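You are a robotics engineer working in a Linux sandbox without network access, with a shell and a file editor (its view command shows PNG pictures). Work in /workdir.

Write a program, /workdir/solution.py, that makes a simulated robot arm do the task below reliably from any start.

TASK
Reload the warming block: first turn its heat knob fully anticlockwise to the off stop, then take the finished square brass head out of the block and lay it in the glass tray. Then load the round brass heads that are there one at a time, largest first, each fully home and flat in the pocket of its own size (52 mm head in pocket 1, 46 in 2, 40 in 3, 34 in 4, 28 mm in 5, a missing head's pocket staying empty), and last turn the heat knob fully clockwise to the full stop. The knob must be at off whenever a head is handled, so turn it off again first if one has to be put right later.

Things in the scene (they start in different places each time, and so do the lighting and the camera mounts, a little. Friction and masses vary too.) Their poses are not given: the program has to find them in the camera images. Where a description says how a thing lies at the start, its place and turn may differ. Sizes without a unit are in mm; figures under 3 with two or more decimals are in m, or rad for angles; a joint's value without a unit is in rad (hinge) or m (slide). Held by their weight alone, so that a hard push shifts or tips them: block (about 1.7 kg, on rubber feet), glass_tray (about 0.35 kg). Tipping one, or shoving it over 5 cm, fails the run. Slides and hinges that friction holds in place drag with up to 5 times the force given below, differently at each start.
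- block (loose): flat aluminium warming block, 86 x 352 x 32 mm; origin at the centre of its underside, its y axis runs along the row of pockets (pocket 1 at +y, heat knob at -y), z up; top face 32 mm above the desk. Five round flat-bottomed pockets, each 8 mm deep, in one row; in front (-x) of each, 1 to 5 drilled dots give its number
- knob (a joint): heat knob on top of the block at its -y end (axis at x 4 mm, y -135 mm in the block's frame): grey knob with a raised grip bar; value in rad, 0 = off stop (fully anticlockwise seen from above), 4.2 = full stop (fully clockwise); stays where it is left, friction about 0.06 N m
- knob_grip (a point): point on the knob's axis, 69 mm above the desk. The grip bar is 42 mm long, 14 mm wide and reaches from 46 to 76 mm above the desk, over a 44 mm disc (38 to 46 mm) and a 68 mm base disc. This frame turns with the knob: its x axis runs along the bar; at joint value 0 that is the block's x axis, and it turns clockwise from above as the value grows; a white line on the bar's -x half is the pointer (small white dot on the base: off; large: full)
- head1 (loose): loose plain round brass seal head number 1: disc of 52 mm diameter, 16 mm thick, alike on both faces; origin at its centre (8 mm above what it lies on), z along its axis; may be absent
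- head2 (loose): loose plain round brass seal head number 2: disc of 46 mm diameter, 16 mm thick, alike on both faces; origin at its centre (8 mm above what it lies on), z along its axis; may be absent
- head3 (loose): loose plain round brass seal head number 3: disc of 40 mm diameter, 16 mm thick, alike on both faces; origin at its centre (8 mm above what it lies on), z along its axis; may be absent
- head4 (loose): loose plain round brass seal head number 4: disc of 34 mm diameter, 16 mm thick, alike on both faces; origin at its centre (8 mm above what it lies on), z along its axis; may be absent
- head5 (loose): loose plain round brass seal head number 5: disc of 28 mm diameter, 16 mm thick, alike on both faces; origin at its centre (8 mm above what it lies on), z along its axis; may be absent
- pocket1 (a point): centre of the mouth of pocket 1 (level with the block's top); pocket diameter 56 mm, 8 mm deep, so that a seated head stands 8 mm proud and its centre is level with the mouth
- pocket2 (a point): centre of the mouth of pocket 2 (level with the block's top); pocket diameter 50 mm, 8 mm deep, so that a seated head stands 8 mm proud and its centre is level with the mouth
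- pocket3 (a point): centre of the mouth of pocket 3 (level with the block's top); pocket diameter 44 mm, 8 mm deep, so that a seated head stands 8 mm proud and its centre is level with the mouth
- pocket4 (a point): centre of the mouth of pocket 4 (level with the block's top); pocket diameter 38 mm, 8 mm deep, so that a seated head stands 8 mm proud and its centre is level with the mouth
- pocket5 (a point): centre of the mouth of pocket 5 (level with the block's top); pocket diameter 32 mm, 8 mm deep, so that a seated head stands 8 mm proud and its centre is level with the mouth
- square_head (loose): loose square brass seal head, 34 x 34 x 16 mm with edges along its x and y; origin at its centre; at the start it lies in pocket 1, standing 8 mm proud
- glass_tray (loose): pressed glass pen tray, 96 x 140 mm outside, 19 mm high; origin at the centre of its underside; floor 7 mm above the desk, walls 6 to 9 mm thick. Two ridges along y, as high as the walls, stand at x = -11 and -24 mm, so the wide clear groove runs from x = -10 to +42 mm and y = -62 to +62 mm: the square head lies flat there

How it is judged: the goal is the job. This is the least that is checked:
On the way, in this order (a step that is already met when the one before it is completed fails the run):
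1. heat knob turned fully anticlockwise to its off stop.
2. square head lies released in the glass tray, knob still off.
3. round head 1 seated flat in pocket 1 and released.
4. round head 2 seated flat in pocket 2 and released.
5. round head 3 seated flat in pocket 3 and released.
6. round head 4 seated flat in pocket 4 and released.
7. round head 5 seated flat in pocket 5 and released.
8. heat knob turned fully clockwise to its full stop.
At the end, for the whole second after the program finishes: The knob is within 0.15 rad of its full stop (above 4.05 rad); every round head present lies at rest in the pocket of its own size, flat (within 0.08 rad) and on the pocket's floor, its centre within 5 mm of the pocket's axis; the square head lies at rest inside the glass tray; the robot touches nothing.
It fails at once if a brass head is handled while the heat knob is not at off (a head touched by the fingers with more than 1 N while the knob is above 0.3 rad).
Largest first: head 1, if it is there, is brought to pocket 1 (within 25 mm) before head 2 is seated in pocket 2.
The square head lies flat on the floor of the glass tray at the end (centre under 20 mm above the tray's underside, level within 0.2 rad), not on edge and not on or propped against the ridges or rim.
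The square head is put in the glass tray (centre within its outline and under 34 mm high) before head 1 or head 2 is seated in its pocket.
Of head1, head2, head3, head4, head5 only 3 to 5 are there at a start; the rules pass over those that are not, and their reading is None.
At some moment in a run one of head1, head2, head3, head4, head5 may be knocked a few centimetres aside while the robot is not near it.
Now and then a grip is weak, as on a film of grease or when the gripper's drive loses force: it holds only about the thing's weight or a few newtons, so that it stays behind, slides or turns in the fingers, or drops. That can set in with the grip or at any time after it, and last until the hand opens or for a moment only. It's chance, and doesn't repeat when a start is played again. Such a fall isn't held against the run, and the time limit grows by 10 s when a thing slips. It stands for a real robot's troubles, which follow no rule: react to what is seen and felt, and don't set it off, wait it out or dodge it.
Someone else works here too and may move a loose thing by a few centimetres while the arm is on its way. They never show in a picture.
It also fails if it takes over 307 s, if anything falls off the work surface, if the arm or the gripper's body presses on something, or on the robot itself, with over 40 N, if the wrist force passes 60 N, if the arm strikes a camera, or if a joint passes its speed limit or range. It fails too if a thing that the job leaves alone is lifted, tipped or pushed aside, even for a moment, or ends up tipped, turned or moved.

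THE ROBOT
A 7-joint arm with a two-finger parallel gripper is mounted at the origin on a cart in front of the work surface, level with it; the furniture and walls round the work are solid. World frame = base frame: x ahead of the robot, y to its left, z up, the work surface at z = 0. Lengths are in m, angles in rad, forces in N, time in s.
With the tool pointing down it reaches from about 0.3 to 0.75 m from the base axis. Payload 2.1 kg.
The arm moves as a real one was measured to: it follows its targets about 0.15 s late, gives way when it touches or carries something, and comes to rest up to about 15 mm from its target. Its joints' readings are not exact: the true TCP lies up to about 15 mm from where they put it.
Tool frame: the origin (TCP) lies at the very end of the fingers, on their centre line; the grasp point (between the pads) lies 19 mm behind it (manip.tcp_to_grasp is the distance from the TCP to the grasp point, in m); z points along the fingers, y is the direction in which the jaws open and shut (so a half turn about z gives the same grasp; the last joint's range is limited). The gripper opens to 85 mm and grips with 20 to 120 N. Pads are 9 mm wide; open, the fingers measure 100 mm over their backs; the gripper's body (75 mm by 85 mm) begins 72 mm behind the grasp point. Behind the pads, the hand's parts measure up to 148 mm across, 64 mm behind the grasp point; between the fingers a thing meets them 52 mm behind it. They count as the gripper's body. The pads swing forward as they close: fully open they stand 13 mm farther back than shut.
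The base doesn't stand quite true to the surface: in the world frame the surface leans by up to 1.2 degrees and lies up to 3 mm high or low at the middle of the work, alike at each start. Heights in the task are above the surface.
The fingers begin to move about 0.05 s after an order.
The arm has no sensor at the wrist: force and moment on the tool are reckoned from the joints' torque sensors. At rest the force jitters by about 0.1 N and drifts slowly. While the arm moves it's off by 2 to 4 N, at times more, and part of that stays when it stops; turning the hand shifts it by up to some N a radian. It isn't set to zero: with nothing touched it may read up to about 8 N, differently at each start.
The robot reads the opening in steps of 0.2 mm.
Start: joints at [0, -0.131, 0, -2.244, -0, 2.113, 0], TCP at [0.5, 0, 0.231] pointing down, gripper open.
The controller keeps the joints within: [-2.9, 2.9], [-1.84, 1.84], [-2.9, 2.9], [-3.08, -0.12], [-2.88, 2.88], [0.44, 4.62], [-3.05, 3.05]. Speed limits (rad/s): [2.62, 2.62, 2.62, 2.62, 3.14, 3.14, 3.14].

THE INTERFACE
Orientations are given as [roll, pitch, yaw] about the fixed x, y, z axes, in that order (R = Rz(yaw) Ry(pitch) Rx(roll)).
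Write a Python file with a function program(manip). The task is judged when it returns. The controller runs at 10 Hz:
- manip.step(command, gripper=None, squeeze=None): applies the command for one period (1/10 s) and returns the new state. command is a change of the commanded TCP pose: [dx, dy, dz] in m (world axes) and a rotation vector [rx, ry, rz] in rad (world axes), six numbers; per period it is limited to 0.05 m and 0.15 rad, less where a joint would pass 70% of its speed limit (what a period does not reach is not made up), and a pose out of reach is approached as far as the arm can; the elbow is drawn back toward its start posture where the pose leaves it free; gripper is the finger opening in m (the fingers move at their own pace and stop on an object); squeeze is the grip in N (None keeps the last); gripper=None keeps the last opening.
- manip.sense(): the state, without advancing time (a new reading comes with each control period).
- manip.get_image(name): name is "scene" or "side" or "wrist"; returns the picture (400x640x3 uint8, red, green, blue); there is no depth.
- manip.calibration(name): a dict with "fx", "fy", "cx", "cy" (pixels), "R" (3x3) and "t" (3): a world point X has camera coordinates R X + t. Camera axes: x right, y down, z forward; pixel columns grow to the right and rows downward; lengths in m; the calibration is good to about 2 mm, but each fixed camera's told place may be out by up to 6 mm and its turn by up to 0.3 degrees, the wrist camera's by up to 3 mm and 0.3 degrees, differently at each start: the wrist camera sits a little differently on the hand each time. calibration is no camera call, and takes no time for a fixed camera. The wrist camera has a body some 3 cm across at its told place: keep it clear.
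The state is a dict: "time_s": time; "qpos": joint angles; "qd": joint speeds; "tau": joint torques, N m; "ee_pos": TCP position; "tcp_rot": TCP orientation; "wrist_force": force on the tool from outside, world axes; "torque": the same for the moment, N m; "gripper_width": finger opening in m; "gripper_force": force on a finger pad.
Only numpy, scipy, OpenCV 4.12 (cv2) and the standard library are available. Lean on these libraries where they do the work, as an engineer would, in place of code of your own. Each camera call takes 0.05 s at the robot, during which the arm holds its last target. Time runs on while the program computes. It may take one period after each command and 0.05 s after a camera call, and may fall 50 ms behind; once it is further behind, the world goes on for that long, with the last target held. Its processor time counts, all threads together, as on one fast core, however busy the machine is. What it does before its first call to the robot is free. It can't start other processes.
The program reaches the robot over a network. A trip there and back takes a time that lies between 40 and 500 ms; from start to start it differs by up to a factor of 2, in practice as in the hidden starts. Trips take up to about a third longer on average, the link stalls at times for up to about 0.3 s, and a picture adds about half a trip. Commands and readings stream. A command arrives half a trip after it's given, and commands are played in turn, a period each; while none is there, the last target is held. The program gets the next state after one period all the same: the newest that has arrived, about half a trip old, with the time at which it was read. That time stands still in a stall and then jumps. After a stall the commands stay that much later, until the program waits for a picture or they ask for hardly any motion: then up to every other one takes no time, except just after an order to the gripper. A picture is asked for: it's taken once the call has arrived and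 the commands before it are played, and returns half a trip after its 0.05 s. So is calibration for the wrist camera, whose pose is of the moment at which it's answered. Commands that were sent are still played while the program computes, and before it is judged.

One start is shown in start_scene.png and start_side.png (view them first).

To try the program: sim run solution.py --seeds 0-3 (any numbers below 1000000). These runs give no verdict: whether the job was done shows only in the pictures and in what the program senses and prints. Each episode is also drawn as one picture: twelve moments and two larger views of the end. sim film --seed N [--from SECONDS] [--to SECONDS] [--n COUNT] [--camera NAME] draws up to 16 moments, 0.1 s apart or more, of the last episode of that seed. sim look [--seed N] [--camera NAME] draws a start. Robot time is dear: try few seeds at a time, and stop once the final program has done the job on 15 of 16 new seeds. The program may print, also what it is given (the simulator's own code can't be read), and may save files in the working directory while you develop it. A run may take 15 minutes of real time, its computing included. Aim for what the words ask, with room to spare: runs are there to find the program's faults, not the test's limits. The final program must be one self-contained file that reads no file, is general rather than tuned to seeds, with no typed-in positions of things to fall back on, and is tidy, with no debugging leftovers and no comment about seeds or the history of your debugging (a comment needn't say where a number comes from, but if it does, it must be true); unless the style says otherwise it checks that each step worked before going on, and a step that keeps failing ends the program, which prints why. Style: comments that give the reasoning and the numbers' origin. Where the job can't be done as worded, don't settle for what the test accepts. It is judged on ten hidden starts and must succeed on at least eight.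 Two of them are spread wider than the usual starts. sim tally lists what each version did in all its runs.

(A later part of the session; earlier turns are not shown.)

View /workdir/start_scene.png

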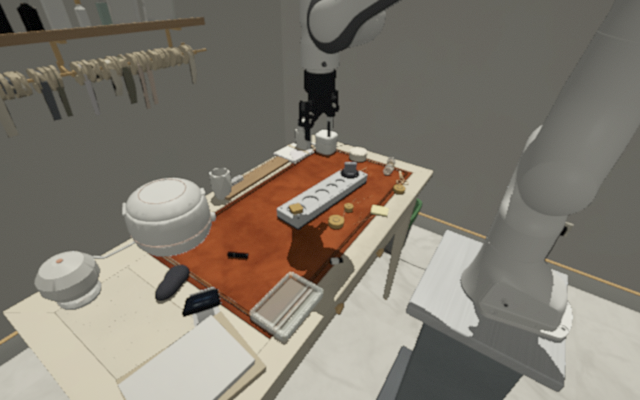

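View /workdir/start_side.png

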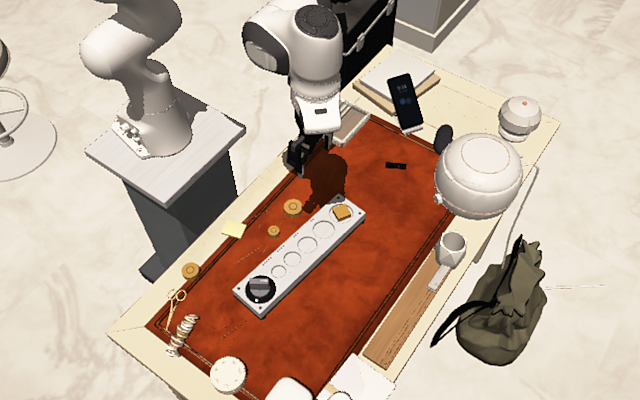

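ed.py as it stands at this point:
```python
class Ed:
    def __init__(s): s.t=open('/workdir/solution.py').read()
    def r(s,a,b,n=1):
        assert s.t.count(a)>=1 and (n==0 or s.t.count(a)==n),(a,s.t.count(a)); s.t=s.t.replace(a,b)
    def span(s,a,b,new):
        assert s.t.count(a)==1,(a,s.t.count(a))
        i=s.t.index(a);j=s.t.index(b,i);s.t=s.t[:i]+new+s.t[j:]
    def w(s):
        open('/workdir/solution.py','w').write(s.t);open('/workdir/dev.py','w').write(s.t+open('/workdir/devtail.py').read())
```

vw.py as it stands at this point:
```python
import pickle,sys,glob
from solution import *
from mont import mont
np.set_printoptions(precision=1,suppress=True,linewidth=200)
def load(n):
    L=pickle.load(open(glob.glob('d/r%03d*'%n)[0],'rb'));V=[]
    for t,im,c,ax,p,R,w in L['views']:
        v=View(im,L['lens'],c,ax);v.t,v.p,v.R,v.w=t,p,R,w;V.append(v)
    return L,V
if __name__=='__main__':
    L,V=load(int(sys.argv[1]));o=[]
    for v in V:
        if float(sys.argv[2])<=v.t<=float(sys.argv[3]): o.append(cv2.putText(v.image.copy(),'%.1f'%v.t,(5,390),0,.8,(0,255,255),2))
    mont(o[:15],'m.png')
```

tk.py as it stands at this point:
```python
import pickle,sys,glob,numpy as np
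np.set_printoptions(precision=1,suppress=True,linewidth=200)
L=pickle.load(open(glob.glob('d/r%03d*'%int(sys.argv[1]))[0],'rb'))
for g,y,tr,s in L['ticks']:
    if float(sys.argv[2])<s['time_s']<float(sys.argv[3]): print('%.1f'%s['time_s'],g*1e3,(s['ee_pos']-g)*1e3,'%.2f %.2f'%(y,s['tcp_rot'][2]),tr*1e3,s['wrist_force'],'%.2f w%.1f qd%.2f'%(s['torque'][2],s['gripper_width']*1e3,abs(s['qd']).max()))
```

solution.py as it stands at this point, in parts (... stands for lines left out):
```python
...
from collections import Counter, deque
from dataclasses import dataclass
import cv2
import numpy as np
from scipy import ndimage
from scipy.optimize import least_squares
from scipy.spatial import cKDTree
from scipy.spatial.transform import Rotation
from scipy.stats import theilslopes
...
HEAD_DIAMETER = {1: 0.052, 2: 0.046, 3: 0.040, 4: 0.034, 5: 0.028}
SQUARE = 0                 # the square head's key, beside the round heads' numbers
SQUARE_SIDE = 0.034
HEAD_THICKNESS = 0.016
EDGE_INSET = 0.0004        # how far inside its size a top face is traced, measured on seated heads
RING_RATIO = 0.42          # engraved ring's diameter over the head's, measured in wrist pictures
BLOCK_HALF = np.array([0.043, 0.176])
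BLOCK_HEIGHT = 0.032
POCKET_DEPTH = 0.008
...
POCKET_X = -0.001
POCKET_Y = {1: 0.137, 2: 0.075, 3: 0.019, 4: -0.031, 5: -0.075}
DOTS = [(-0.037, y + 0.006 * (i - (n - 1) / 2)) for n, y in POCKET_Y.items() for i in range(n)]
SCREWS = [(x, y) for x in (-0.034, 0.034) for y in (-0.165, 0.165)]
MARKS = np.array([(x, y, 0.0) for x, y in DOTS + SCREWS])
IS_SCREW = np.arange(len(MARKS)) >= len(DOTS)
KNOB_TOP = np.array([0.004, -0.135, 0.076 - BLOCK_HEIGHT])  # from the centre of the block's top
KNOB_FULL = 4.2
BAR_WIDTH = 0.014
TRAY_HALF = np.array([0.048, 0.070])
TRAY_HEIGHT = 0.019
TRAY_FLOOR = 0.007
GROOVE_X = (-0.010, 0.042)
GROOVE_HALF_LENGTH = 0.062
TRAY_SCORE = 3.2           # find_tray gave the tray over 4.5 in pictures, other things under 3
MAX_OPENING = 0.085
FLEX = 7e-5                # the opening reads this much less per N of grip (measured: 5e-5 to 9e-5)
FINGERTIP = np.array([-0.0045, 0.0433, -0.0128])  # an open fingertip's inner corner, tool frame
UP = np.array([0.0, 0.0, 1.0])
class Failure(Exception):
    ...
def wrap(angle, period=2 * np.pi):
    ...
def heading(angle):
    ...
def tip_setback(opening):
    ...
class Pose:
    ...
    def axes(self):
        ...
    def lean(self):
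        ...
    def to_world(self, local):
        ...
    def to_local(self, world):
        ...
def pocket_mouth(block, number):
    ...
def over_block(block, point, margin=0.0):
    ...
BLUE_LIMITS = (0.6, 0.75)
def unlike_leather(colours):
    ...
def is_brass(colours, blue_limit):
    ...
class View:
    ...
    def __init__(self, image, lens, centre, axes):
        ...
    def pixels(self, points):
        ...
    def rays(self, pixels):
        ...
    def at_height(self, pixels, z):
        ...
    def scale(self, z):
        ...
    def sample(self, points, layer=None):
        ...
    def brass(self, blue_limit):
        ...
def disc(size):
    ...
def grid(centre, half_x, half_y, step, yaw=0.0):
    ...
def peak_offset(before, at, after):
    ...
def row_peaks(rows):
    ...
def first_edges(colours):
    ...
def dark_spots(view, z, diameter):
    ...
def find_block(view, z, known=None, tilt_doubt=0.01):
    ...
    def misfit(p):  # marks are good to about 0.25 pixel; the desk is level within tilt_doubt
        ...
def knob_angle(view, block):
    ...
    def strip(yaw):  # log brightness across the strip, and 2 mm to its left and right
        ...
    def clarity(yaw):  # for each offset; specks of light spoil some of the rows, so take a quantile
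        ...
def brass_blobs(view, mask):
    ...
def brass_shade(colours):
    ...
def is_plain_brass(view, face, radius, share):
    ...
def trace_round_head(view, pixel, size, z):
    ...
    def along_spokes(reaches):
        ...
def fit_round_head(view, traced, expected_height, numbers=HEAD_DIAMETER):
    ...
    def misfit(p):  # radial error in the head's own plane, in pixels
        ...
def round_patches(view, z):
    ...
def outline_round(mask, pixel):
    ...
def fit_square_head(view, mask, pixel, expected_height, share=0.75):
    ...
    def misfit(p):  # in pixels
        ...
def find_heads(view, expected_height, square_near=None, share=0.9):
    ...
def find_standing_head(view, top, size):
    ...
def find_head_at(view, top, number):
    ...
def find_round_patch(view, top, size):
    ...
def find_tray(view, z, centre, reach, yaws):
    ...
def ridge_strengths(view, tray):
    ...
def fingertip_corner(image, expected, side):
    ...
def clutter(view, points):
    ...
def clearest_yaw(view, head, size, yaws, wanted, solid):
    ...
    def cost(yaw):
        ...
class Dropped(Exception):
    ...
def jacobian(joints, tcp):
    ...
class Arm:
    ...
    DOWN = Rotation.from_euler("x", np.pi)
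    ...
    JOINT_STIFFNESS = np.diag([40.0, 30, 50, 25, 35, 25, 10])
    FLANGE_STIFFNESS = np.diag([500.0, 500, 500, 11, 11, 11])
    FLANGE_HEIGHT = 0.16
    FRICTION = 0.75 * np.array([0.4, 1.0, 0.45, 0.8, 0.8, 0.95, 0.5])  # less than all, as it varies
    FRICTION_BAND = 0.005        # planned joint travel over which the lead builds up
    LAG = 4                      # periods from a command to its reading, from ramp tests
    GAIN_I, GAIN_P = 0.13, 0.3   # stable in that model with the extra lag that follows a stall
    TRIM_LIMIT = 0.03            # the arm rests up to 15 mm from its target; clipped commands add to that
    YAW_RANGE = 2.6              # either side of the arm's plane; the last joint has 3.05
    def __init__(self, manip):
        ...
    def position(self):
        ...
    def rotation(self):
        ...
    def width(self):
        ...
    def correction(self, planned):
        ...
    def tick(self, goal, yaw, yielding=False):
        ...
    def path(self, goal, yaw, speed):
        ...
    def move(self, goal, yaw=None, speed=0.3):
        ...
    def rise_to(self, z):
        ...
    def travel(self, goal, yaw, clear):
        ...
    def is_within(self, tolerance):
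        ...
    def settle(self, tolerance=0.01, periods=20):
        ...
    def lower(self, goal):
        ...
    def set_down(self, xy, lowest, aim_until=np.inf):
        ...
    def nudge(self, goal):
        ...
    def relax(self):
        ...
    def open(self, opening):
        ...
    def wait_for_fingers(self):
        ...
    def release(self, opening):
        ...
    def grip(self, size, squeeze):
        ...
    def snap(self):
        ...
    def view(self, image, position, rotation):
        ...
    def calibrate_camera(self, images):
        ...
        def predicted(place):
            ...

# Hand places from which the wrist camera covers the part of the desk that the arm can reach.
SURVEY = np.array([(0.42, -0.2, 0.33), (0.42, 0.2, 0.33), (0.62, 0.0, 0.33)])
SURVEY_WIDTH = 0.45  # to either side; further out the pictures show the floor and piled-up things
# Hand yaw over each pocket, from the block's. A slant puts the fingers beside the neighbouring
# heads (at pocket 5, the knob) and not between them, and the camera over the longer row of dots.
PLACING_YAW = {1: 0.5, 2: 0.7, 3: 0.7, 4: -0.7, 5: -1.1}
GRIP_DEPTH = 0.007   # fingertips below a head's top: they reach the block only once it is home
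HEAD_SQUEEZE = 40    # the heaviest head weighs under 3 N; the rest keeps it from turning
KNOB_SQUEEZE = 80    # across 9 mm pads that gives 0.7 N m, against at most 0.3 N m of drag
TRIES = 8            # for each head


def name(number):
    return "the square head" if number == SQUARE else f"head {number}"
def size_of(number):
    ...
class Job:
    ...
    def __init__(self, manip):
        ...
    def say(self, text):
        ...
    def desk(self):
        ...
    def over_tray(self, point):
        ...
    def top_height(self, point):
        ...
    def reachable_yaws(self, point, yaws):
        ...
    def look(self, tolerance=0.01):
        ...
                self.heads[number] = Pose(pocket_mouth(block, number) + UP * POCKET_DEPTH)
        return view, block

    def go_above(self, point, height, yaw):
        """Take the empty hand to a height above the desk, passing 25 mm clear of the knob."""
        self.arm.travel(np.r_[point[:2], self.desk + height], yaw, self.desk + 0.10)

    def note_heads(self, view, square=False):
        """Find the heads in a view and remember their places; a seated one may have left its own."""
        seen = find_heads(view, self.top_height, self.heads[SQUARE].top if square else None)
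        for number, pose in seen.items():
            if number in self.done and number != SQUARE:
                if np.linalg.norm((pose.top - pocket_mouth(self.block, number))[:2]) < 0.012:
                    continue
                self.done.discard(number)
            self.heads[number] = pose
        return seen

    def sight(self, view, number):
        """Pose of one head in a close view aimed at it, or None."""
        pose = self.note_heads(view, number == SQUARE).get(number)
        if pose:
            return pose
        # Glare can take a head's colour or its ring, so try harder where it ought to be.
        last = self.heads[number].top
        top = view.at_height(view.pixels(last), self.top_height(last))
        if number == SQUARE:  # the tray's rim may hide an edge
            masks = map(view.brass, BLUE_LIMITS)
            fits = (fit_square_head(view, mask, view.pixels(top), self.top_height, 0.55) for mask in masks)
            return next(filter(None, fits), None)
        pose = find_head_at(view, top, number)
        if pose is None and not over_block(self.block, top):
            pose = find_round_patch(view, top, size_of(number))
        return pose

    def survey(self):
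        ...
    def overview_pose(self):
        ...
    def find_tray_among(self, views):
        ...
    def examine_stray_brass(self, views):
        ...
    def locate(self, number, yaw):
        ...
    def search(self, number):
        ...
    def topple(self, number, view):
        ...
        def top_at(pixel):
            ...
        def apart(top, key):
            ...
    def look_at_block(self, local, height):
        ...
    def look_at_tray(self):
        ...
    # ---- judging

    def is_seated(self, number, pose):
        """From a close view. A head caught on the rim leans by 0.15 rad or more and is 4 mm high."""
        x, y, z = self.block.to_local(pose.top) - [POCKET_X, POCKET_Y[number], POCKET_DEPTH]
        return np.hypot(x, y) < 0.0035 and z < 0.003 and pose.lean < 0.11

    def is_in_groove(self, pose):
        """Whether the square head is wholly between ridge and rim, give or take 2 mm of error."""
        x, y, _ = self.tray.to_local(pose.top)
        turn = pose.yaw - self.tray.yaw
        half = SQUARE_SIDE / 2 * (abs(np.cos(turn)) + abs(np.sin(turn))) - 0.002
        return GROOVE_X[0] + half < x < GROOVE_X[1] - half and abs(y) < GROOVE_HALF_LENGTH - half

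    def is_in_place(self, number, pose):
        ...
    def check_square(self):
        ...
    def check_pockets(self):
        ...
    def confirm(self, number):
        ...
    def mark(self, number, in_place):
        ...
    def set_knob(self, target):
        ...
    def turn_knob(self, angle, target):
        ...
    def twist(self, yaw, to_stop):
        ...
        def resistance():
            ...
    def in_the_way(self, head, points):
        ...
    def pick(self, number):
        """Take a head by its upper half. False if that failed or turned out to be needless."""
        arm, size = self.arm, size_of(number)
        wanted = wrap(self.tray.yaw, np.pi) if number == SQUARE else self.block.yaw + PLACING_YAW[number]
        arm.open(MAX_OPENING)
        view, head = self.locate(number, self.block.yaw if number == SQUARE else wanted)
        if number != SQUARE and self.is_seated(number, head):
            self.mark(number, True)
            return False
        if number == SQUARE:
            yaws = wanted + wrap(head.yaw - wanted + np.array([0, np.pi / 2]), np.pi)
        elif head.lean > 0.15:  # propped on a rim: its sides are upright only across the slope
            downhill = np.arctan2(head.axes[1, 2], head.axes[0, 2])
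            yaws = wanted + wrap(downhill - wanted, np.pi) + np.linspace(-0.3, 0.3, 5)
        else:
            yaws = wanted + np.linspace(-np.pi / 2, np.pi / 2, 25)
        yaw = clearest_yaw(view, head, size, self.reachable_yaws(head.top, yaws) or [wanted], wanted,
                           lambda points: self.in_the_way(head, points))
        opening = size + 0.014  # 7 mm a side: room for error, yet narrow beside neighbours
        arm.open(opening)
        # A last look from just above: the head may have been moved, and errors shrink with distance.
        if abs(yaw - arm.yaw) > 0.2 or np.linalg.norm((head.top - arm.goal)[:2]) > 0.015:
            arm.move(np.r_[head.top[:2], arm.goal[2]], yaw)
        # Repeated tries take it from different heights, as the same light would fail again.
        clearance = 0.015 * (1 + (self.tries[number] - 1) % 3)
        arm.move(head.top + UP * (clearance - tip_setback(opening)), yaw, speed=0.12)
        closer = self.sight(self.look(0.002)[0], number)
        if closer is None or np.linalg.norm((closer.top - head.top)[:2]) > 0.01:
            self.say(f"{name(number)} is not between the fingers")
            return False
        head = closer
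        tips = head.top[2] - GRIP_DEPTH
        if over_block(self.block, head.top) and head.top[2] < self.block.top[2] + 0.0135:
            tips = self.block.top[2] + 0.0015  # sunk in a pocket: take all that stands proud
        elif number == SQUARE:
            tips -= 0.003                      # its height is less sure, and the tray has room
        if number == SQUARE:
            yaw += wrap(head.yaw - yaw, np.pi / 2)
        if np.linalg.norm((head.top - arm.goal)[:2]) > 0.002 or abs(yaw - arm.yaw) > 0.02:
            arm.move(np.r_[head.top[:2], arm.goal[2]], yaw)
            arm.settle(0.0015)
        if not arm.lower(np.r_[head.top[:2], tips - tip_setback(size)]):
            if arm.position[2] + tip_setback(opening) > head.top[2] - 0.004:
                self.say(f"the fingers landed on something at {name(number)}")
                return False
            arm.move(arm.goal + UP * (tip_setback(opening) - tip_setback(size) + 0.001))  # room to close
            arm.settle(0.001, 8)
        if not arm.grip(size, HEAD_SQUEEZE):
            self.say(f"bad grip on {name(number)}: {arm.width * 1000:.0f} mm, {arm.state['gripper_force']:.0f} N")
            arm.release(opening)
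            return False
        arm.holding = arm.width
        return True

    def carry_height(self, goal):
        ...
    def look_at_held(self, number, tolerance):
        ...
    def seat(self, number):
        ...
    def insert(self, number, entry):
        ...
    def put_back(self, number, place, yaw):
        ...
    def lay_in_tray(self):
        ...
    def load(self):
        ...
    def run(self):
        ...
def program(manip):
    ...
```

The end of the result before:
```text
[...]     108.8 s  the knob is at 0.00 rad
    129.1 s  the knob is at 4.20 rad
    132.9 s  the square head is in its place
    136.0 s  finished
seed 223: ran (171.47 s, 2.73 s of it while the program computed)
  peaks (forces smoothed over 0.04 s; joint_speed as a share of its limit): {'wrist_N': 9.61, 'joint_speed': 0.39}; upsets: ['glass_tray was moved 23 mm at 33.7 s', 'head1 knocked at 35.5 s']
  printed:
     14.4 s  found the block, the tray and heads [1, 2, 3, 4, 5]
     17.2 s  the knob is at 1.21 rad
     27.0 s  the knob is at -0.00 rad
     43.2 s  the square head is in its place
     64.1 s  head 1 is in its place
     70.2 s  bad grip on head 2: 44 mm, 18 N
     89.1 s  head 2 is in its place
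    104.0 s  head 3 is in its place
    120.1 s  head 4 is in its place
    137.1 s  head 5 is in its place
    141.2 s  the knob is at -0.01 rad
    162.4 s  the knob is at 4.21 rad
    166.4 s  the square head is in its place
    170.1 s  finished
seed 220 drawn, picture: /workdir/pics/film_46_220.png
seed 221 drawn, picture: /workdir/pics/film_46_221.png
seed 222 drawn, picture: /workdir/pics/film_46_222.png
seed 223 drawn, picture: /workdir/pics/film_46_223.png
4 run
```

```bash
cd /workdir && sim film --seed 221 --from 171 --to 175 --n 4 --camera wrist
```

```text
picture: /workdir/pics/part_0_221.png
```

View /workdir/pics/part_0_221.png

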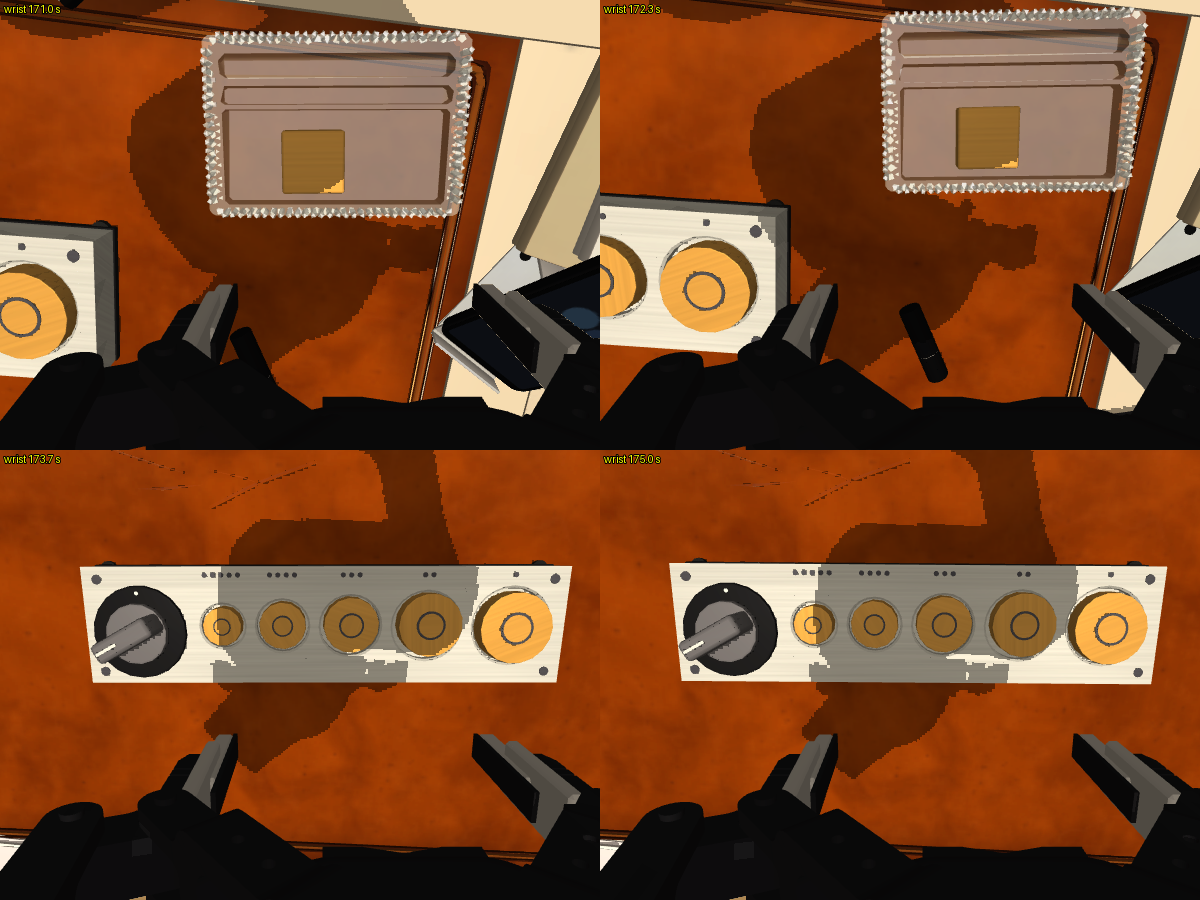

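```bash
cd /workdir && cat > e42.py <<'E'
from ed import Ed
e=Ed()
e.span('''        """Find the heads in a view and remember''','''        return seen
''','''        """Find the heads in a view and remember their places. Seated ones are left to check_pockets."""
        seen = find_heads(view, self.top_height, self.heads[SQUARE].top if square else None)
        self.heads.update({n: pose for n, pose in seen.items() if n == SQUARE or n not in self.done})
''')
e.w()
E
python3 e42.py; grep -n -A8 "def note_heads" solution.py; sim run solution.py --seeds 230-233
```

```text
955:    def note_heads(self, view, square=False):
956-        """Find the heads in a view and remember their places. Seated ones are left to check_pockets."""
957-        seen = find_heads(view, self.top_height, self.heads[SQUARE].top if square else None)
958-        self.heads.update({n: pose for n, pose in seen.items() if n == SQUARE or n not in self.done})
959-        return seen
960-
961-    def sight(self, view, number):
962-        """Pose of one head in a close view aimed at it, or None."""
963-        pose = self.note_heads(view, number == SQUARE).get(number)
seed 230: ran (165.03 s, 2.88 s of it while the program computed)
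  peaks (forces smoothed over 0.04 s; joint_speed as a share of its limit): {'wrist_N': 10.21, 'joint_speed': 0.44}
  printed:
     14.1 s  found the block, the tray and heads [1, 2, 3, 4, 5]
     16.9 s  the knob is at 2.96 rad
     35.4 s  the knob is at -0.01 rad
     53.5 s  the square head is in its place
     67.5 s  head 1 is in its place
     81.4 s  head 2 is in its place
     99.9 s  head 3 is in its place
    114.5 s  head 4 is in its place
    132.9 s  head 5 is in its place
    137.0 s  the knob is at -0.01 rad
    156.6 s  the knob is at 4.21 rad
    160.8 s  the square head is in its place
    163.6 s  finished
seed 231: ran (175.69 s, 2.85 s of it while the program computed)
  peaks (forces smoothed over 0.04 s; joint_speed as a share of its limit): {'wrist_N': 10.56, 'joint_speed': 0.55}; upsets: ['glass_tray was moved 26 mm at 32.0 s', 'head3 knocked at 56.3 s']
  printed:
     14.2 s  found the block, the tray and heads [1, 2, 3, 4, 5]
     16.9 s  the knob is at 2.37 rad
     30.6 s  the knob is at 0.01 rad
     54.5 s  the square head is in its place
     74.4 s  head 1 is in its place
     88.8 s  head 2 is in its place
    106.2 s  head 3 is in its place
    125.4 s  head 4 is in its place
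    142.9 s  head 5 is in its place
    147.1 s  the knob is at -0.01 rad
    167.9 s  the knob is at 4.20 rad
    171.7 s  the square head is in its place
    174.3 s  finished
seed 232: ran (129.79 s, 1.97 s of it while the program computed)
  peaks (forces smoothed over 0.04 s; joint_speed as a share of its limit): {'wrist_N': 12.33, 'joint_speed': 0.38}; upsets: ['head2 knocked at 64.5 s']
  printed:
     12.0 s  found the block, the tray and heads [2, 3, 4]
     14.7 s  the knob is at 1.52 rad
     25.3 s  the knob is at -0.01 rad
     44.4 s  the square head is in its place
     63.0 s  head 2 is in its place
     77.6 s  head 3 is in its place
     96.4 s  head 4 is in its place
     99.9 s  the knob is at -0.00 rad
    120.5 s  the knob is at 4.21 rad
    125.0 s  the square head is in its place
    128.4 s  finished
seed 233: ran (245.29 s, 3.57 s of it while the program computed)
  peaks (forces smoothed over 0.04 s; joint_speed as a share of its limit): {'wrist_N': 12.68, 'joint_speed': 0.52}; upsets: ['head3 knocked at 43.8 s']
  printed:
     11.5 s  found the block, the tray and heads [1, 2, 3, 4, 5]
     14.5 s  the knob is at 1.75 rad
     25.2 s  the knob is at -0.01 rad
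     41.4 s  the square head is in its place
     59.8 s  head 1 is in its place
     76.8 s  head 2 is in its place
     92.2 s  head 3 is in its place
     99.9 s  bad grip on head 4: 0 mm, 1 N
    107.4 s  bad grip on head 4: -0 mm, 1 N
    114.8 s  bad grip on head 4: 0 mm, 0 N
    122.2 s  bad grip on head 4: 0 mm, 2 N
    128.5 s  bad grip on head 4: 0 mm, 0 N
    135.5 s  bad grip on head 4: 0 mm, 0 N
    154.8 s  head 4 is in its place
    172.0 s  head 5 is not in its place
    185.9 s  head 5 is not in its place
    199.7 s  head 5 is not in its place
    213.5 s  head 5 is in its place
    217.5 s  the knob is at 0.00 rad
    237.5 s  the knob is at 4.20 rad
    241.6 s  the square head is in its place
    243.9 s  finished
seed 230 drawn, picture: /workdir/pics/film_50_230.png
seed 231 drawn, picture: /workdir/pics/film_50_231.png
seed 232 drawn, picture: /workdir/pics/film_50_232.png
seed 233 drawn, picture: /workdir/pics/film_50_233.png
4 run
```

```bash
cd /workdir && sim film --seed 233 --from 97 --to 100 --n 12 --camera wrist; sim run dev.py --seeds 233
```

```text
picture: /workdir/pics/part_1_233.png
seed 233: ran (153.2 s, 2.43 s of it while the program computed)
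  peaks (forces smoothed over 0.04 s; joint_speed as a share of its limit): {'wrist_N': 10.89, 'joint_speed': 0.51}; upsets: ['head3 knocked at 44.0 s']
  printed:
    cam True [-1.8 -1.  -3.2]
     11.5 s  found the block, the tray and heads [1, 2, 3, 4, 5]
     14.4 s  the knob is at 1.75 rad
          grip t=19.2 size 14 w 10.1 f 80 [ 2.2 -0.5  0.4]
     25.2 s  the knob is at 0.00 rad
          grip t=30.7 size 34 w 30.8 f 40 [-0.  -0.5  2. ]
          set_down t=38.6 from 34.7 to 12.3 above lowest [2.1 1.1]
          groove [ 19.1 -12.8  -0. ] 0.0
     42.1 s  the square head is in its place
          grip t=51.2 size 52 w 48.5 f 42 [ 1.  -0.5  0.9]
          held t=54.5 1 [-0.2  0.3 -9.5] [-6.7  5.3] to pocket [ -1.4  -0.3 -42. ] 
          held t=55.7 1 [-0.2  0.3 -9.5] [-16.   12.8] to pocket [  0.6   0.4 -27.7] 
          set_down t=58.9 from 21.7 to -0.3 above lowest [ 1.3 -0.4]
          held t=59.2 1 [ -1.1   0.4 -12.4] [ 5.2 11.4] to pocket [-0.4  0.8 -8.4] 
          seated? 1 [-0.1 -0.6  1.3] [-3.8  9.2]
     61.0 s  head 1 is in its place
          grip t=68.3 size 46 w 42.2 f 41 [-0.4  0.6  1.6]
          held t=70.7 2 [ 0.5  0.3 -7.4] [ 5.8 13.3] to pocket [ -2.6  -3.3 -37.9] 
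          held t=72.9 2 [ 0.4  0.3 -7.7] [-3.  18.4] to pocket [  1.3   0.6 -27.3] 
          set_down t=76.0 from 21.3 to 3.7 above lowest [ 1.  -0.2]
          held t=76.2 2 [ 0.6  0.3 -7.2] [-1.3 12.7] to pocket [-1.1  0.  -9.5] 
          seated? 2 [ 1.1 -0.2  1.5] [-10.2  13.9]
     78.0 s  head 2 is in its place
          grip t=83.8 size 40 w 35.8 f 40 [1.7 0.4 2.2]
          held t=86.8 3 [-0.5  0.3 -6.1] [-11.8   4.8] to pocket [ -1.1  -0.3 -39.6] 
          held t=87.8 3 [-0.5  0.4 -6.1] [ 2.5 19.8] to pocket [  0.6  -0.2 -26.5] 
          set_down t=90.2 from 20.5 to 3.0 above lowest [0.  0.6]
          held t=90.3 3 [-0.4  0.3 -5.7] [ 9.  20.6] to pocket [ 0.1 -1.  -9. ] 
          seated? 3 [-0.2  1.2  0.8] [-6.2 -2.4]
     92.1 s  head 3 is in its place
          grip t=98.5 size 34 w 0.0 f 1 [3.3 1.1 3.4]
     98.5 s  bad grip on head 4: 0 mm, 1 N
          grip t=105.5 size 34 w 0.0 f 1 [3.1 1.2 3. ]
    105.5 s  bad grip on head 4: 0 mm, 1 N
          grip t=114.0 size 34 w -0.0 f 1 [3.5 1.1 2.9]
    114.0 s  bad grip on head 4: -0 mm, 1 N
          grip t=120.3 size 34 w 0.0 f 0 [2.6 1.3 3.3]
    120.3 s  bad grip on head 4: 0 mm, 0 N
          grip t=128.5 size 34 w 0.0 f 0 [ 2.2 -0.1  2.7]
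    128.5 s  bad grip on head 4: 0 mm, 0 N
          grip t=136.4 size 34 w 0.0 f 0 [3.1 0.4 3.1]
    136.4 s  bad grip on head 4: 0 mm, 0 N
          grip t=143.8 size 34 w 0.0 f 0 [2.  0.5 2.7]
    143.8 s  bad grip on head 4: 0 mm, 0 N
          grip t=151.1 size 34 w 0.0 f 0 [2.8 0.4 3. ]
    151.1 s  bad grip on head 4: 0 mm, 0 N
    151.8 s  stopped: head 4 is still not in its place after 8 tries
    level [21.6 31.  -0. ]
    d/r033.pkl.854
seed 233 drawn, picture: /workdir/pics/film_51_233.png
1 run
```

```bash
cd /workdir && python3 vw.py 33 93 106; python3 tk.py 33 96.4 98.8 | cut -c1-130; cat > t32.py <<'E'
from vw import *
L,V=load(33)
for v in V:
    if 93<v.t<115:
        b=find_block(v,.04);h=find_heads(v,lambda p:.024);print(v.t,v.p*1e3,{k:(x.top*1e3,round(x.lean,2)) for k,x in h.items()})
print(find_block([v for v in V if v.t<12][-1],.04))
E
python3 t32.py
```

View /workdir/m.png

View /workdir/pics/part_1_233.png

```text
96.7 [546.  141.   39.8] [ 0.4 -0.  -1.2] -0.71 -0.71 [ 1.  -0.9  3.3] [-1.  -3.7 -3.7] 0.43 w48.1 qd0.00
96.8 [546.2 140.9  37.8] [0.3 0.  0.8] -0.71 -0.71 [ 1.  -0.9  3.5] [-1.2 -3.2 -3.7] 0.42 w48.1 qd0.00
96.9 [546.4 140.8  34.9] [0.1 0.1 3.8] -0.71 -0.71 [ 0.9 -0.8  3.5] [-1.  -3.2 -3.9] 0.38 w48.1 qd0.01
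97.0 [546.7 140.6  31.4] [-0.2  0.1  7.2] -0.71 -0.71 [ 0.8 -0.8  3.5] [-1.3 -3.1 -3.5] 0.33 w48.1 qd0.01
97.1 [547.  140.5  27.8] [-0.9 -0.1  9.9] -0.71 -0.71 [ 0.8 -0.8  3.5] [-0.7 -3.2 -2.8] 0.37 w48.1 qd0.03
97.2 [547.3 140.4  24.3] [-1.9 -0.5 10.6] -0.71 -0.71 [ 0.8 -0.7  3.5] [ 0.8 -3.  -2.1] 0.39 w48.1 qd0.07
97.3 [547.5 140.2  21.4] [-2.3 -0.5 10.3] -0.71 -0.71 [ 0.9 -0.6  3.5] [-0.3 -4.  -2.7] 0.49 w48.1 qd0.09
97.4 [547.7 140.1  19.4] [-2.5 -0.7  7.3] -0.71 -0.71 [ 1.1 -0.5  3.5] [-0.8 -3.5 -2.3] 0.42 w48.1 qd0.09
97.5 [547.7 140.1  18.6] [-2.4 -0.7  4.5] -0.71 -0.71 [ 1.4 -0.3  3.5] [-0.4 -3.5 -3. ] 0.42 w48.1 qd0.07
97.6 [547.7 140.1  18.6] [-1.9 -0.7  2.3] -0.71 -0.71 [ 1.6 -0.2  3.5] [ 0.1 -2.7 -2.6] 0.35 w48.1 qd0.05
97.7 [547.7 140.1  18.6] [-1.  -0.5  1.1] -0.71 -0.71 [ 1.8 -0.1  3.6] [-0.  -3.6 -3.3] 0.43 w48.1 qd0.03
97.8 [547.7 140.1  18.6] [-0.1 -0.2  1.1] -0.71 -0.71 [ 2.  -0.1  3.5] [ 0.  -3.9 -3.5] 0.46 w48.1 qd0.02
97.9 [547.7 140.1  18.6] [ 0.4 -0.1  1.4] -0.71 -0.71 [ 2.  -0.1  3.5] [ 0.4 -3.7 -2.9] 0.45 w48.1 qd0.01
98.0 [547.7 140.1  18.6] [ 0.5 -0.1  1.5] -0.71 -0.71 [ 2.  -0.1  3.5] [ 0.1 -3.5 -3.1] 0.42 w45.6 qd0.01
98.0 [547.7 140.1  18.6] [ 0.5 -0.1  1.5] -0.71 -0.71 [ 2.  -0.1  3.5] [ 0.1 -3.5 -3.1] 0.42 w45.6 qd0.01
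98.0 [547.7 140.1  18.6] [ 0.5 -0.1  1.5] -0.71 -0.71 [ 2.  -0.1  3.5] [ 0.1 -3.5 -3.1] 0.42 w45.6 qd0.01
98.3 [547.7 140.1  18.6] [3.5 1.1 3.8] -0.71 -0.71 [ 2.  -0.1  3.5] [-0.2 -3.3 -3.7] 0.42 w0.0 qd0.01
98.4 [547.7 140.1  18.6] [3.3 1.1 3.4] -0.71 -0.71 [ 2.  -0.1  3.5] [-0.4 -3.4 -3. ] 0.43 w0.0 qd0.00
98.5 [547.7 140.1  18.6] [3.3 1.1 3.4] -0.71 -0.71 [ 2.  -0.1  3.5] [-0.6 -2.7 -3.5] 0.35 w0.0 qd0.00
98.6 [547.7 140.1  18.6] [3.3 1.1 3.4] -0.71 -0.71 [ 2.  -0.1  3.5] [-1.  -2.9 -3.6] 0.36 w0.0 qd0.00
98.7 [547.7 140.1  18.6] [3.3 1.1 3.4] -0.71 -0.71 [ 2.  -0.1  3.5] [-0.9 -2.7 -3.4] 0.34 w0.0 qd0.00
94.825 [546.5 142.5 110.8] {4: (array([546. , 141. ,  28.2]), 0.03)}
96.625 [546.3 141.   38.6] {4: (array([547.7, 140.1,  26.4]), 0.02)}
101.05 [546.8 139.3 115.4] {4: (array([551.2, 144.5,  27.7]), 0.03)}
102.775 [551.5 145.5  53.5] {4: (array([552.4, 143.8,  26.9]), 0.03)}
107.7083 [553.3 143.2 115.4] {4: (array([558.8, 149. ,  27.1]), 0.01)}
110.6417 [560.7 149.8  69. ] {4: (array([559.2, 148.5,  27. ]), 0.03)}
Pose(top=array([ 0.6, -0.1,  0. ]), yaw=np.float64(-0.012312866942124861), tilt=(np.float64(-6.97978605351857e-06), np.float64(-0.000221901777117441)))
```

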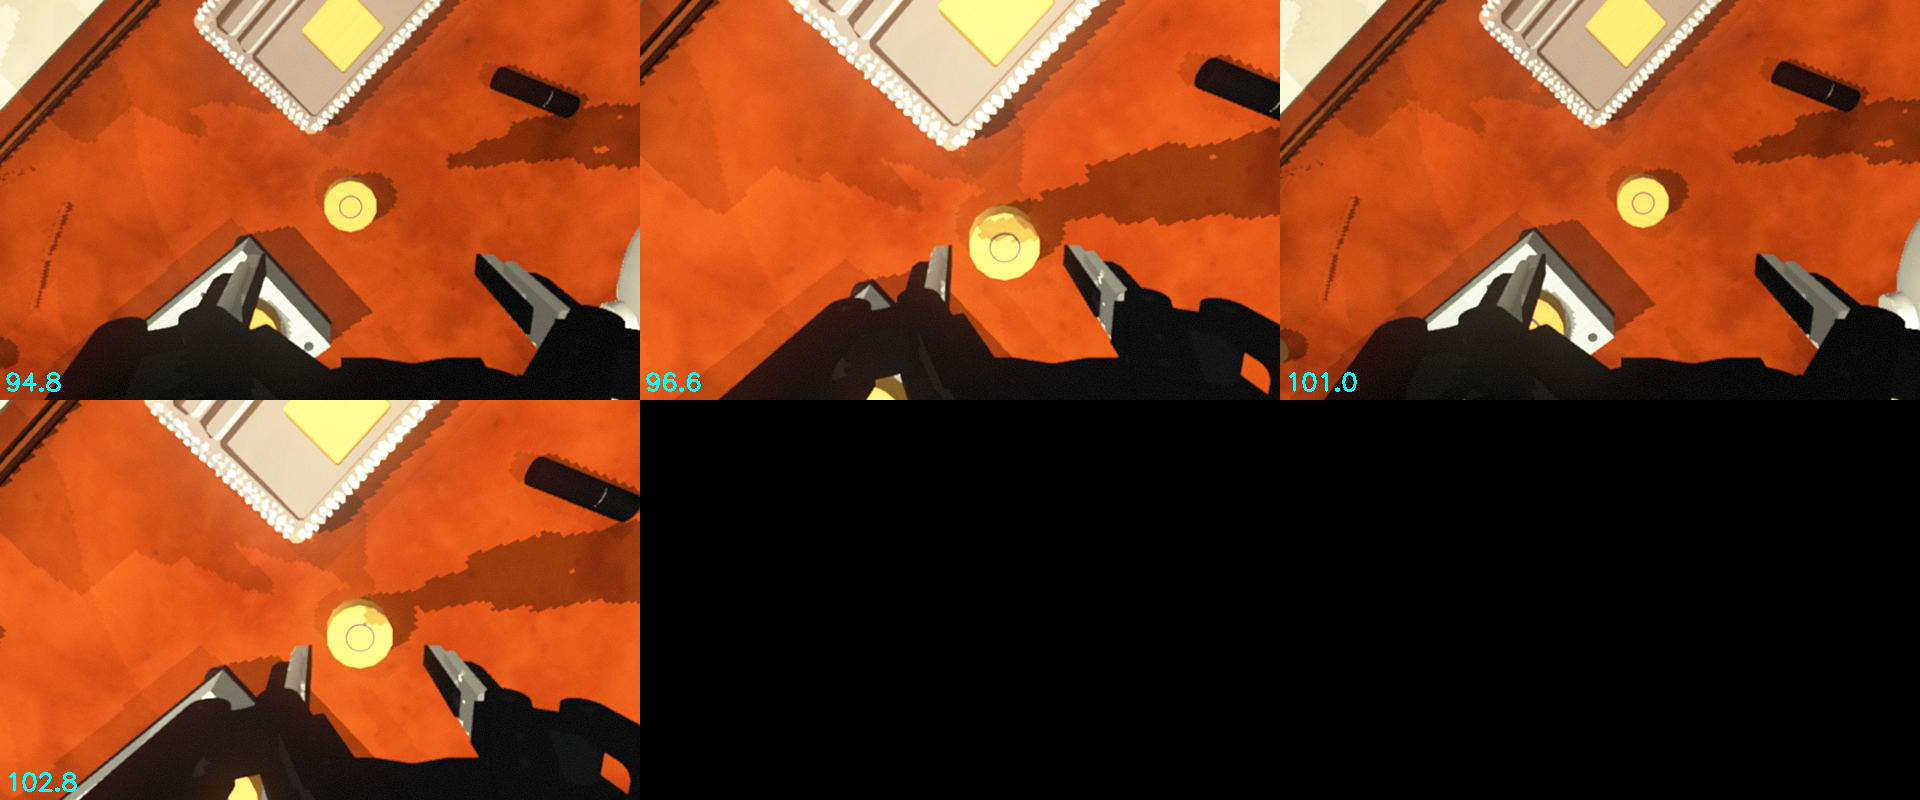

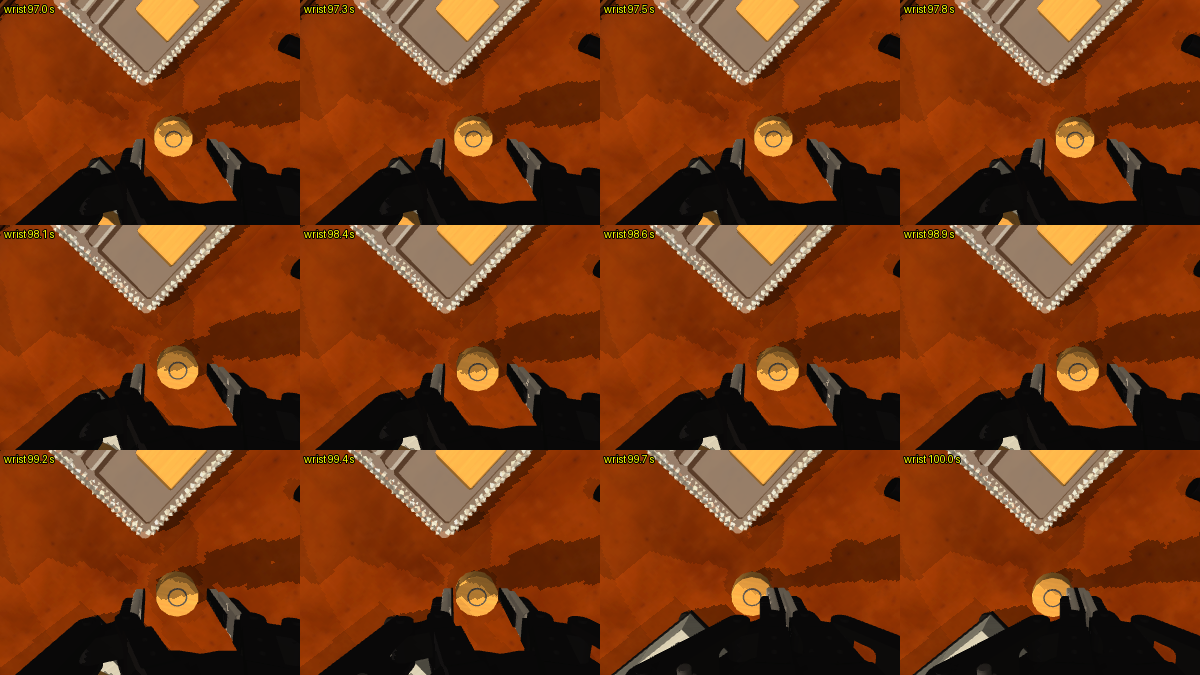

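```bash
cd /workdir && cat > t33.py <<'E'
from vw import *
import solution as S
rows=[]
for n in [*range(3,20),33]:
    L,V=load(n);T=L['ticks']
    for a,b in zip(V,V[1:]):
        for k,D in HEAD_DIAMETER.items():
            if abs(a.w-D-.014)<.001 and abs(b.w-D+.0035)<.0015 and a.p[2]<.05 and a.t>45:
                h=find_head_at(a,a.p-UP*.013,k);g=find_head_at(b,b.p+UP*.007,k)
                tk=[s for _,_,_,s in T if a.t<s['time_s']<b.t and s['gripper_width']<D-.002]
                if not(h and g and tk): continue
                pre=[s for _,_,_,s in T if a.t<s['time_s']<tk[0]['time_s'] and s['gripper_width']>D+.012][-1]
                c=a.sample(grid(h.top,D/3,D/3,.001)).reshape(-1,3)
                rows.append((n,k,np.mean(c[:,0]>248),np.median(c[:,1]),(h.top[2]-pre['ee_pos'][2])*1e3,(h.top[2]-tk[2]['ee_pos'][2])*1e3,(g.top[2]-b.p[2])*1e3,(g.top[2]-b.p[2]-tip_setback(D))*1e3))
R=np.array(rows);R=np.c_[R,R[:,5]-R[:,6]];np.set_printoptions(precision=1);print('run head clip G est_pre est_post held depth bias');print(R[np.argsort(R[:,3])])
E
python3 t33.py
```

```text
run head clip G est_pre est_post held depth bias
[[  9.    1.    0.   75.4   9.8   9.2   9.    5.7   0.1]
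 [  6.    2.    0.   79.    9.4   8.8   8.7   6.4   0.1]
 [  7.    2.    0.   82.6   9.7   8.8   9.4   7.2  -0.7]
 [  9.    5.    0.   84.2   7.1   6.5   6.2   5.9   0.3]
 [ 15.    3.    0.   85.1   7.4   6.4   6.4   5.    0. ]
 [  7.    1.    0.   85.2   9.7   8.9   7.6   4.3   1.3]
 [  7.    4.    0.   86.    7.6   7.    6.5   5.8   0.4]
 [  5.    4.    0.   86.5   8.    7.2   6.    5.2   1.3]
 [  5.    1.    0.   89.8  10.1   9.3   9.2   5.9   0.1]
 [  5.    5.    0.   90.9   6.4   5.5   5.4   5.2   0.1]
 [  7.    5.    0.   97.7   7.2   6.6   7.    6.7  -0.4]
 [ 15.    5.    0.   98.9   6.5   5.5   4.9   4.7   0.6]
 [  6.    4.    0.1 100.7   7.2   6.    6.1   5.3  -0. ]
 [  5.    3.    0.  101.5   7.7   6.6   7.    5.6  -0.4]
 [  7.    3.    0.  104.3   7.8   6.7   7.2   5.7  -0.5]
 [ 11.    2.    0.  106.7   8.9   8.3   8.6   6.3  -0.3]
 [ 19.    1.    0.  109.4  11.   10.   10.2   6.9  -0.2]
 [ 18.    1.    0.  109.4   9.7   8.8   8.8   5.5   0. ]
 [ 19.    3.    0.  110.    8.    7.    7.2   5.8  -0.1]
 [ 18.    3.    0.  110.    8.    7.1   7.4   6.   -0.4]
 [ 18.    2.    0.  115.2   8.8   8.    8.4   6.1  -0.4]
 [ 10.    2.    0.  120.6   9.1   8.5   8.1   5.9   0.3]
 [  3.    5.    0.  120.6   7.    6.2   5.4   5.2   0.7]
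 [  3.    4.    0.  121.1   7.8   7.2   7.6   6.9  -0.4]
 [  3.    3.    0.  121.5   7.5   6.2   7.    5.6  -0.8]
 [  3.    2.    0.  122.2   8.8   7.9   7.8   5.5   0.1]
 [ 17.    3.    0.  122.6   8.7   7.6   8.3   6.9  -0.7]
 [ 10.    3.    0.  122.7   8.8   7.9   7.2   5.8   0.7]
 [ 11.    3.    0.  123.1   7.9   6.8   6.9   5.5  -0.2]
 [ 17.    2.    0.  123.8   9.    8.4   8.3   6.    0.1]
 [ 14.    1.    0.  125.3   9.1   8.3   8.3   5.   -0. ]
 [ 17.    5.    0.  128.1   6.    5.2   4.5   4.3   0.7]
 [ 11.    1.    0.  186.7  10.2   9.3   9.    5.7   0.4]
 [ 14.    3.    0.  193.8   7.2   6.2   5.8   4.4   0.4]
 [ 10.    4.    0.  204.7   7.4   6.7   4.8   4.    1.9]
 [ 33.    2.    0.8 210.9   8.5   7.7   7.4   5.2   0.3]
 [ 33.    1.    0.1 212.2  10.4   9.4   9.5   6.2  -0.2]
 [  3.    1.    0.  214.2   9.9   9.1   8.9   5.5   0.2]
 [ 33.    3.    0.8 217.2   7.1   6.1   6.1   4.6   0.1]
 [  6.    1.    0.  224.9   9.8   8.8   8.3   5.    0.5]
 [  6.    3.    0.7 239.4   9.1   8.4   7.9   6.5   0.5]
 [  4.    1.    0.9 249.5  10.    9.1   8.5   5.2   0.6]
 [  4.    2.    0.9 253.7   9.    8.3   7.4   5.1   0.9]]
```

```bash
cd /workdir && cat > t34.py <<'E'
from vw import *
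rows=[]
for n in [*range(3,20),33]:
    L,V=load(n);blk=None
    for v in V:
        b=find_block(v,0.04 if blk is None else blk.top[2],blk)
        if b: blk=b
        if not b or not .09<v.p[2]<.135 or v.t<50: continue
        for k,h in find_heads(v,lambda p:blk.top[2]+.012 if over_block(blk,p) else blk.top[2]-.016).items():
            d=blk.to_local(h.top)-[POCKET_X,POCKET_Y[k],POCKET_DEPTH]
            if np.hypot(*d[:2])<.008 and np.linalg.norm((h.top-v.p)[:2])<.06: rows.append((n,v.t,k,np.hypot(*d[:2])*1e3,d[2]*1e3,h.lean,h.lean*HEAD_DIAMETER[k]/2*1e3+d[2]*1e3))
R=np.array(rows);np.set_printoptions(precision=2)
for k in range(1,6): print(k,(R[:,2]==k).sum());print(np.percentile(R[R[:,2]==k][:,3:],[0,50,90,100],axis=0))
print(R[np.argsort(-R[:,6])[:10]])
E
python3 t34.py
```

```text
1 14
[[ 0.57 -0.86  0.01 -0.14]
 [ 1.09  0.21  0.02  0.62]
 [ 2.    0.74  0.03  1.45]
 [ 2.17  1.3   0.03  1.56]]
2 28
[[ 0.2  -1.41  0.   -0.71]
 [ 1.08  0.41  0.02  0.7 ]
 [ 2.58  4.68  0.22  9.7 ]
 [ 7.44  6.69  0.37 15.22]]
3 43
[[ 0.05 -0.58  0.    0.08]
 [ 0.33  0.45  0.02  0.83]
 [ 1.07  1.16  0.04  1.71]
 [ 1.25  1.99  0.05  2.57]]
4 18
[[ 0.2  -0.44  0.01 -0.02]
 [ 1.2   0.31  0.04  0.79]
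 [ 1.95  1.28  0.05  2.09]
 [ 1.98  1.58  0.07  2.41]]
5 31
[[ 0.42 -3.04  0.   -2.34]
 [ 0.89 -0.18  0.03  0.19]
 [ 1.22  1.44  0.05  1.76]
 [ 1.39  2.34  0.05  2.8 ]]
[[ 15.    67.43   2.     7.44   6.69   0.37  15.22]
 [ 15.    75.08   2.     2.36   5.69   0.29  12.29]
 [ 15.    77.18   2.     2.52   4.96   0.24  10.54]
 [ 14.    92.12   2.     0.71   4.57   0.21   9.34]
 [ 15.   172.5    5.     1.3    2.34   0.03   2.8 ]
 [ 15.   117.24   3.     0.67   1.9    0.03   2.57]
 [ 15.   132.79   3.     0.67   1.99   0.02   2.44]
 [ 15.   148.37   4.     1.98   1.58   0.05   2.41]
 [  3.   128.8    4.     1.04   1.39   0.05   2.2 ]
 [  7.   119.2    4.     0.93   0.88   0.07   2.04]]
```

```bash
cd /workdir && cat > e43.py <<'E'
from ed import Ed
e=Ed()
e.span('''        """From a close view. A head caught''','''    def is_in_groove''','''        """From a close view. Caught on the rim, a head's highest edge is 8 mm too high; seated, it reads under 3."""
        x, y, z = self.block.to_local(pose.top) - [POCKET_X, POCKET_Y[number], POCKET_DEPTH]
        return np.hypot(x, y) < 0.0035 and z + pose.lean * size_of(number) / 2 < 0.005

''')
e.r('''GRIP_DEPTH = 0.007   # fingertips below a head's top: they reach the block only once it is home
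''','''# Fingertips below a head's top. The hand ends up some 2 mm higher than aimed, which leaves 7.5 mm:
# deep enough for the pads not to ride over it, and they reach the block only as it gets home.
GRIP_DEPTH = 0.0095
''')
e.span('''        tips = head.top[2] - GRIP_DEPTH
''','''        if number == SQUARE:
            yaw +=''','''        tips = head.top[2] - GRIP_DEPTH - 0.001 * min(self.tries[number] - 1, 2)  # deeper if it got away
        if over_block(self.block, head.top):
            tips = max(tips, self.block.top[2] + 0.0007)  # in a pocket, take all that stands proud
''')
e.w()
E
python3 e43.py; awk 'length>120' solution.py; sim run solution.py --seeds 233,240,241,242
```

```text
seed 233: ran (160.8 s, 2.28 s of it while the program computed)
  peaks (forces smoothed over 0.04 s; joint_speed as a share of its limit): {'wrist_N': 13.92, 'joint_speed': 0.52}; upsets: ['head3 knocked at 45.5 s']
  printed:
     11.5 s  found the block, the tray and heads [1, 2, 3, 4, 5]
     14.5 s  the knob is at 1.75 rad
     25.2 s  the knob is at 0.00 rad
     43.6 s  the square head is in its place
     63.1 s  head 1 is in its place
     80.2 s  head 2 is in its place
     94.8 s  head 3 is in its place
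    112.1 s  head 4 is in its place
    129.7 s  head 5 is in its place
    134.0 s  the knob is at 0.00 rad
    153.3 s  the knob is at 4.21 rad
    157.1 s  the square head is in its place
    159.4 s  finished
seed 240: ran (130.9 s, 1.88 s of it while the program computed)
  peaks (forces smoothed over 0.04 s; joint_speed as a share of its limit): {'wrist_N': 10.45, 'joint_speed': 0.39}
  printed:
     14.1 s  found the block, the tray and heads [1, 2, 3]
     16.9 s  the knob is at 2.35 rad
     31.5 s  the knob is at -0.00 rad
     49.8 s  the square head is in its place
     64.4 s  head 1 is in its place
     81.6 s  head 2 is in its place
     96.9 s  head 3 is in its place
    101.1 s  the knob is at -0.00 rad
    121.4 s  the knob is at 4.20 rad
    126.2 s  the square head is in its place
    129.5 s  finished
seed 241: ran (154.5 s, 2.77 s of it while the program computed)
  peaks (forces smoothed over 0.04 s; joint_speed as a share of its limit): {'wrist_N': 12.64, 'joint_speed': 0.51}; upsets: ['head5 knocked at 14.5 s']
  printed:
     13.8 s  found the block, the tray and heads [1, 2, 3, 4, 5]
     16.3 s  the knob is at 1.10 rad
     25.5 s  the knob is at 0.00 rad
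     41.9 s  the square head is in its place
     57.1 s  head 1 is in its place
     71.5 s  head 2 is in its place
     87.8 s  head 3 is in its place
    102.7 s  head 4 is in its place
    121.6 s  head 5 is in its place
    125.4 s  the knob is at -0.00 rad
    146.1 s  the knob is at 4.21 rad
    150.0 s  the square head is in its place
    153.1 s  finished
seed 242: ran (136.59 s, 1.89 s of it while the program computed)
  peaks (forces smoothed over 0.04 s; joint_speed as a share of its limit): {'wrist_N': 9.91, 'joint_speed': 0.38}; upsets: ['head1 knocked at 32.9 s', 'glass_tray was moved 24 mm at 39.4 s']
  printed:
     10.3 s  found the block, the tray and heads [1, 2, 5]
     13.2 s  the knob is at 2.92 rad
     32.0 s  the knob is at -0.00 rad
     49.0 s  the square head is in its place
     68.7 s  head 1 is in its place
     89.0 s  head 2 is in its place
    106.6 s  head 5 is in its place
    110.4 s  the knob is at 0.00 rad
    129.7 s  the knob is at 4.20 rad
    132.8 s  the square head is in its place
    135.2 s  finished
seed 233 drawn, picture: /workdir/pics/film_55_233.png
seed 240 drawn, picture: /workdir/pics/film_55_240.png
seed 241 drawn, picture: /workdir/pics/film_55_241.png
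seed 242 drawn, picture: /workdir/pics/film_55_242.png
4 run
```

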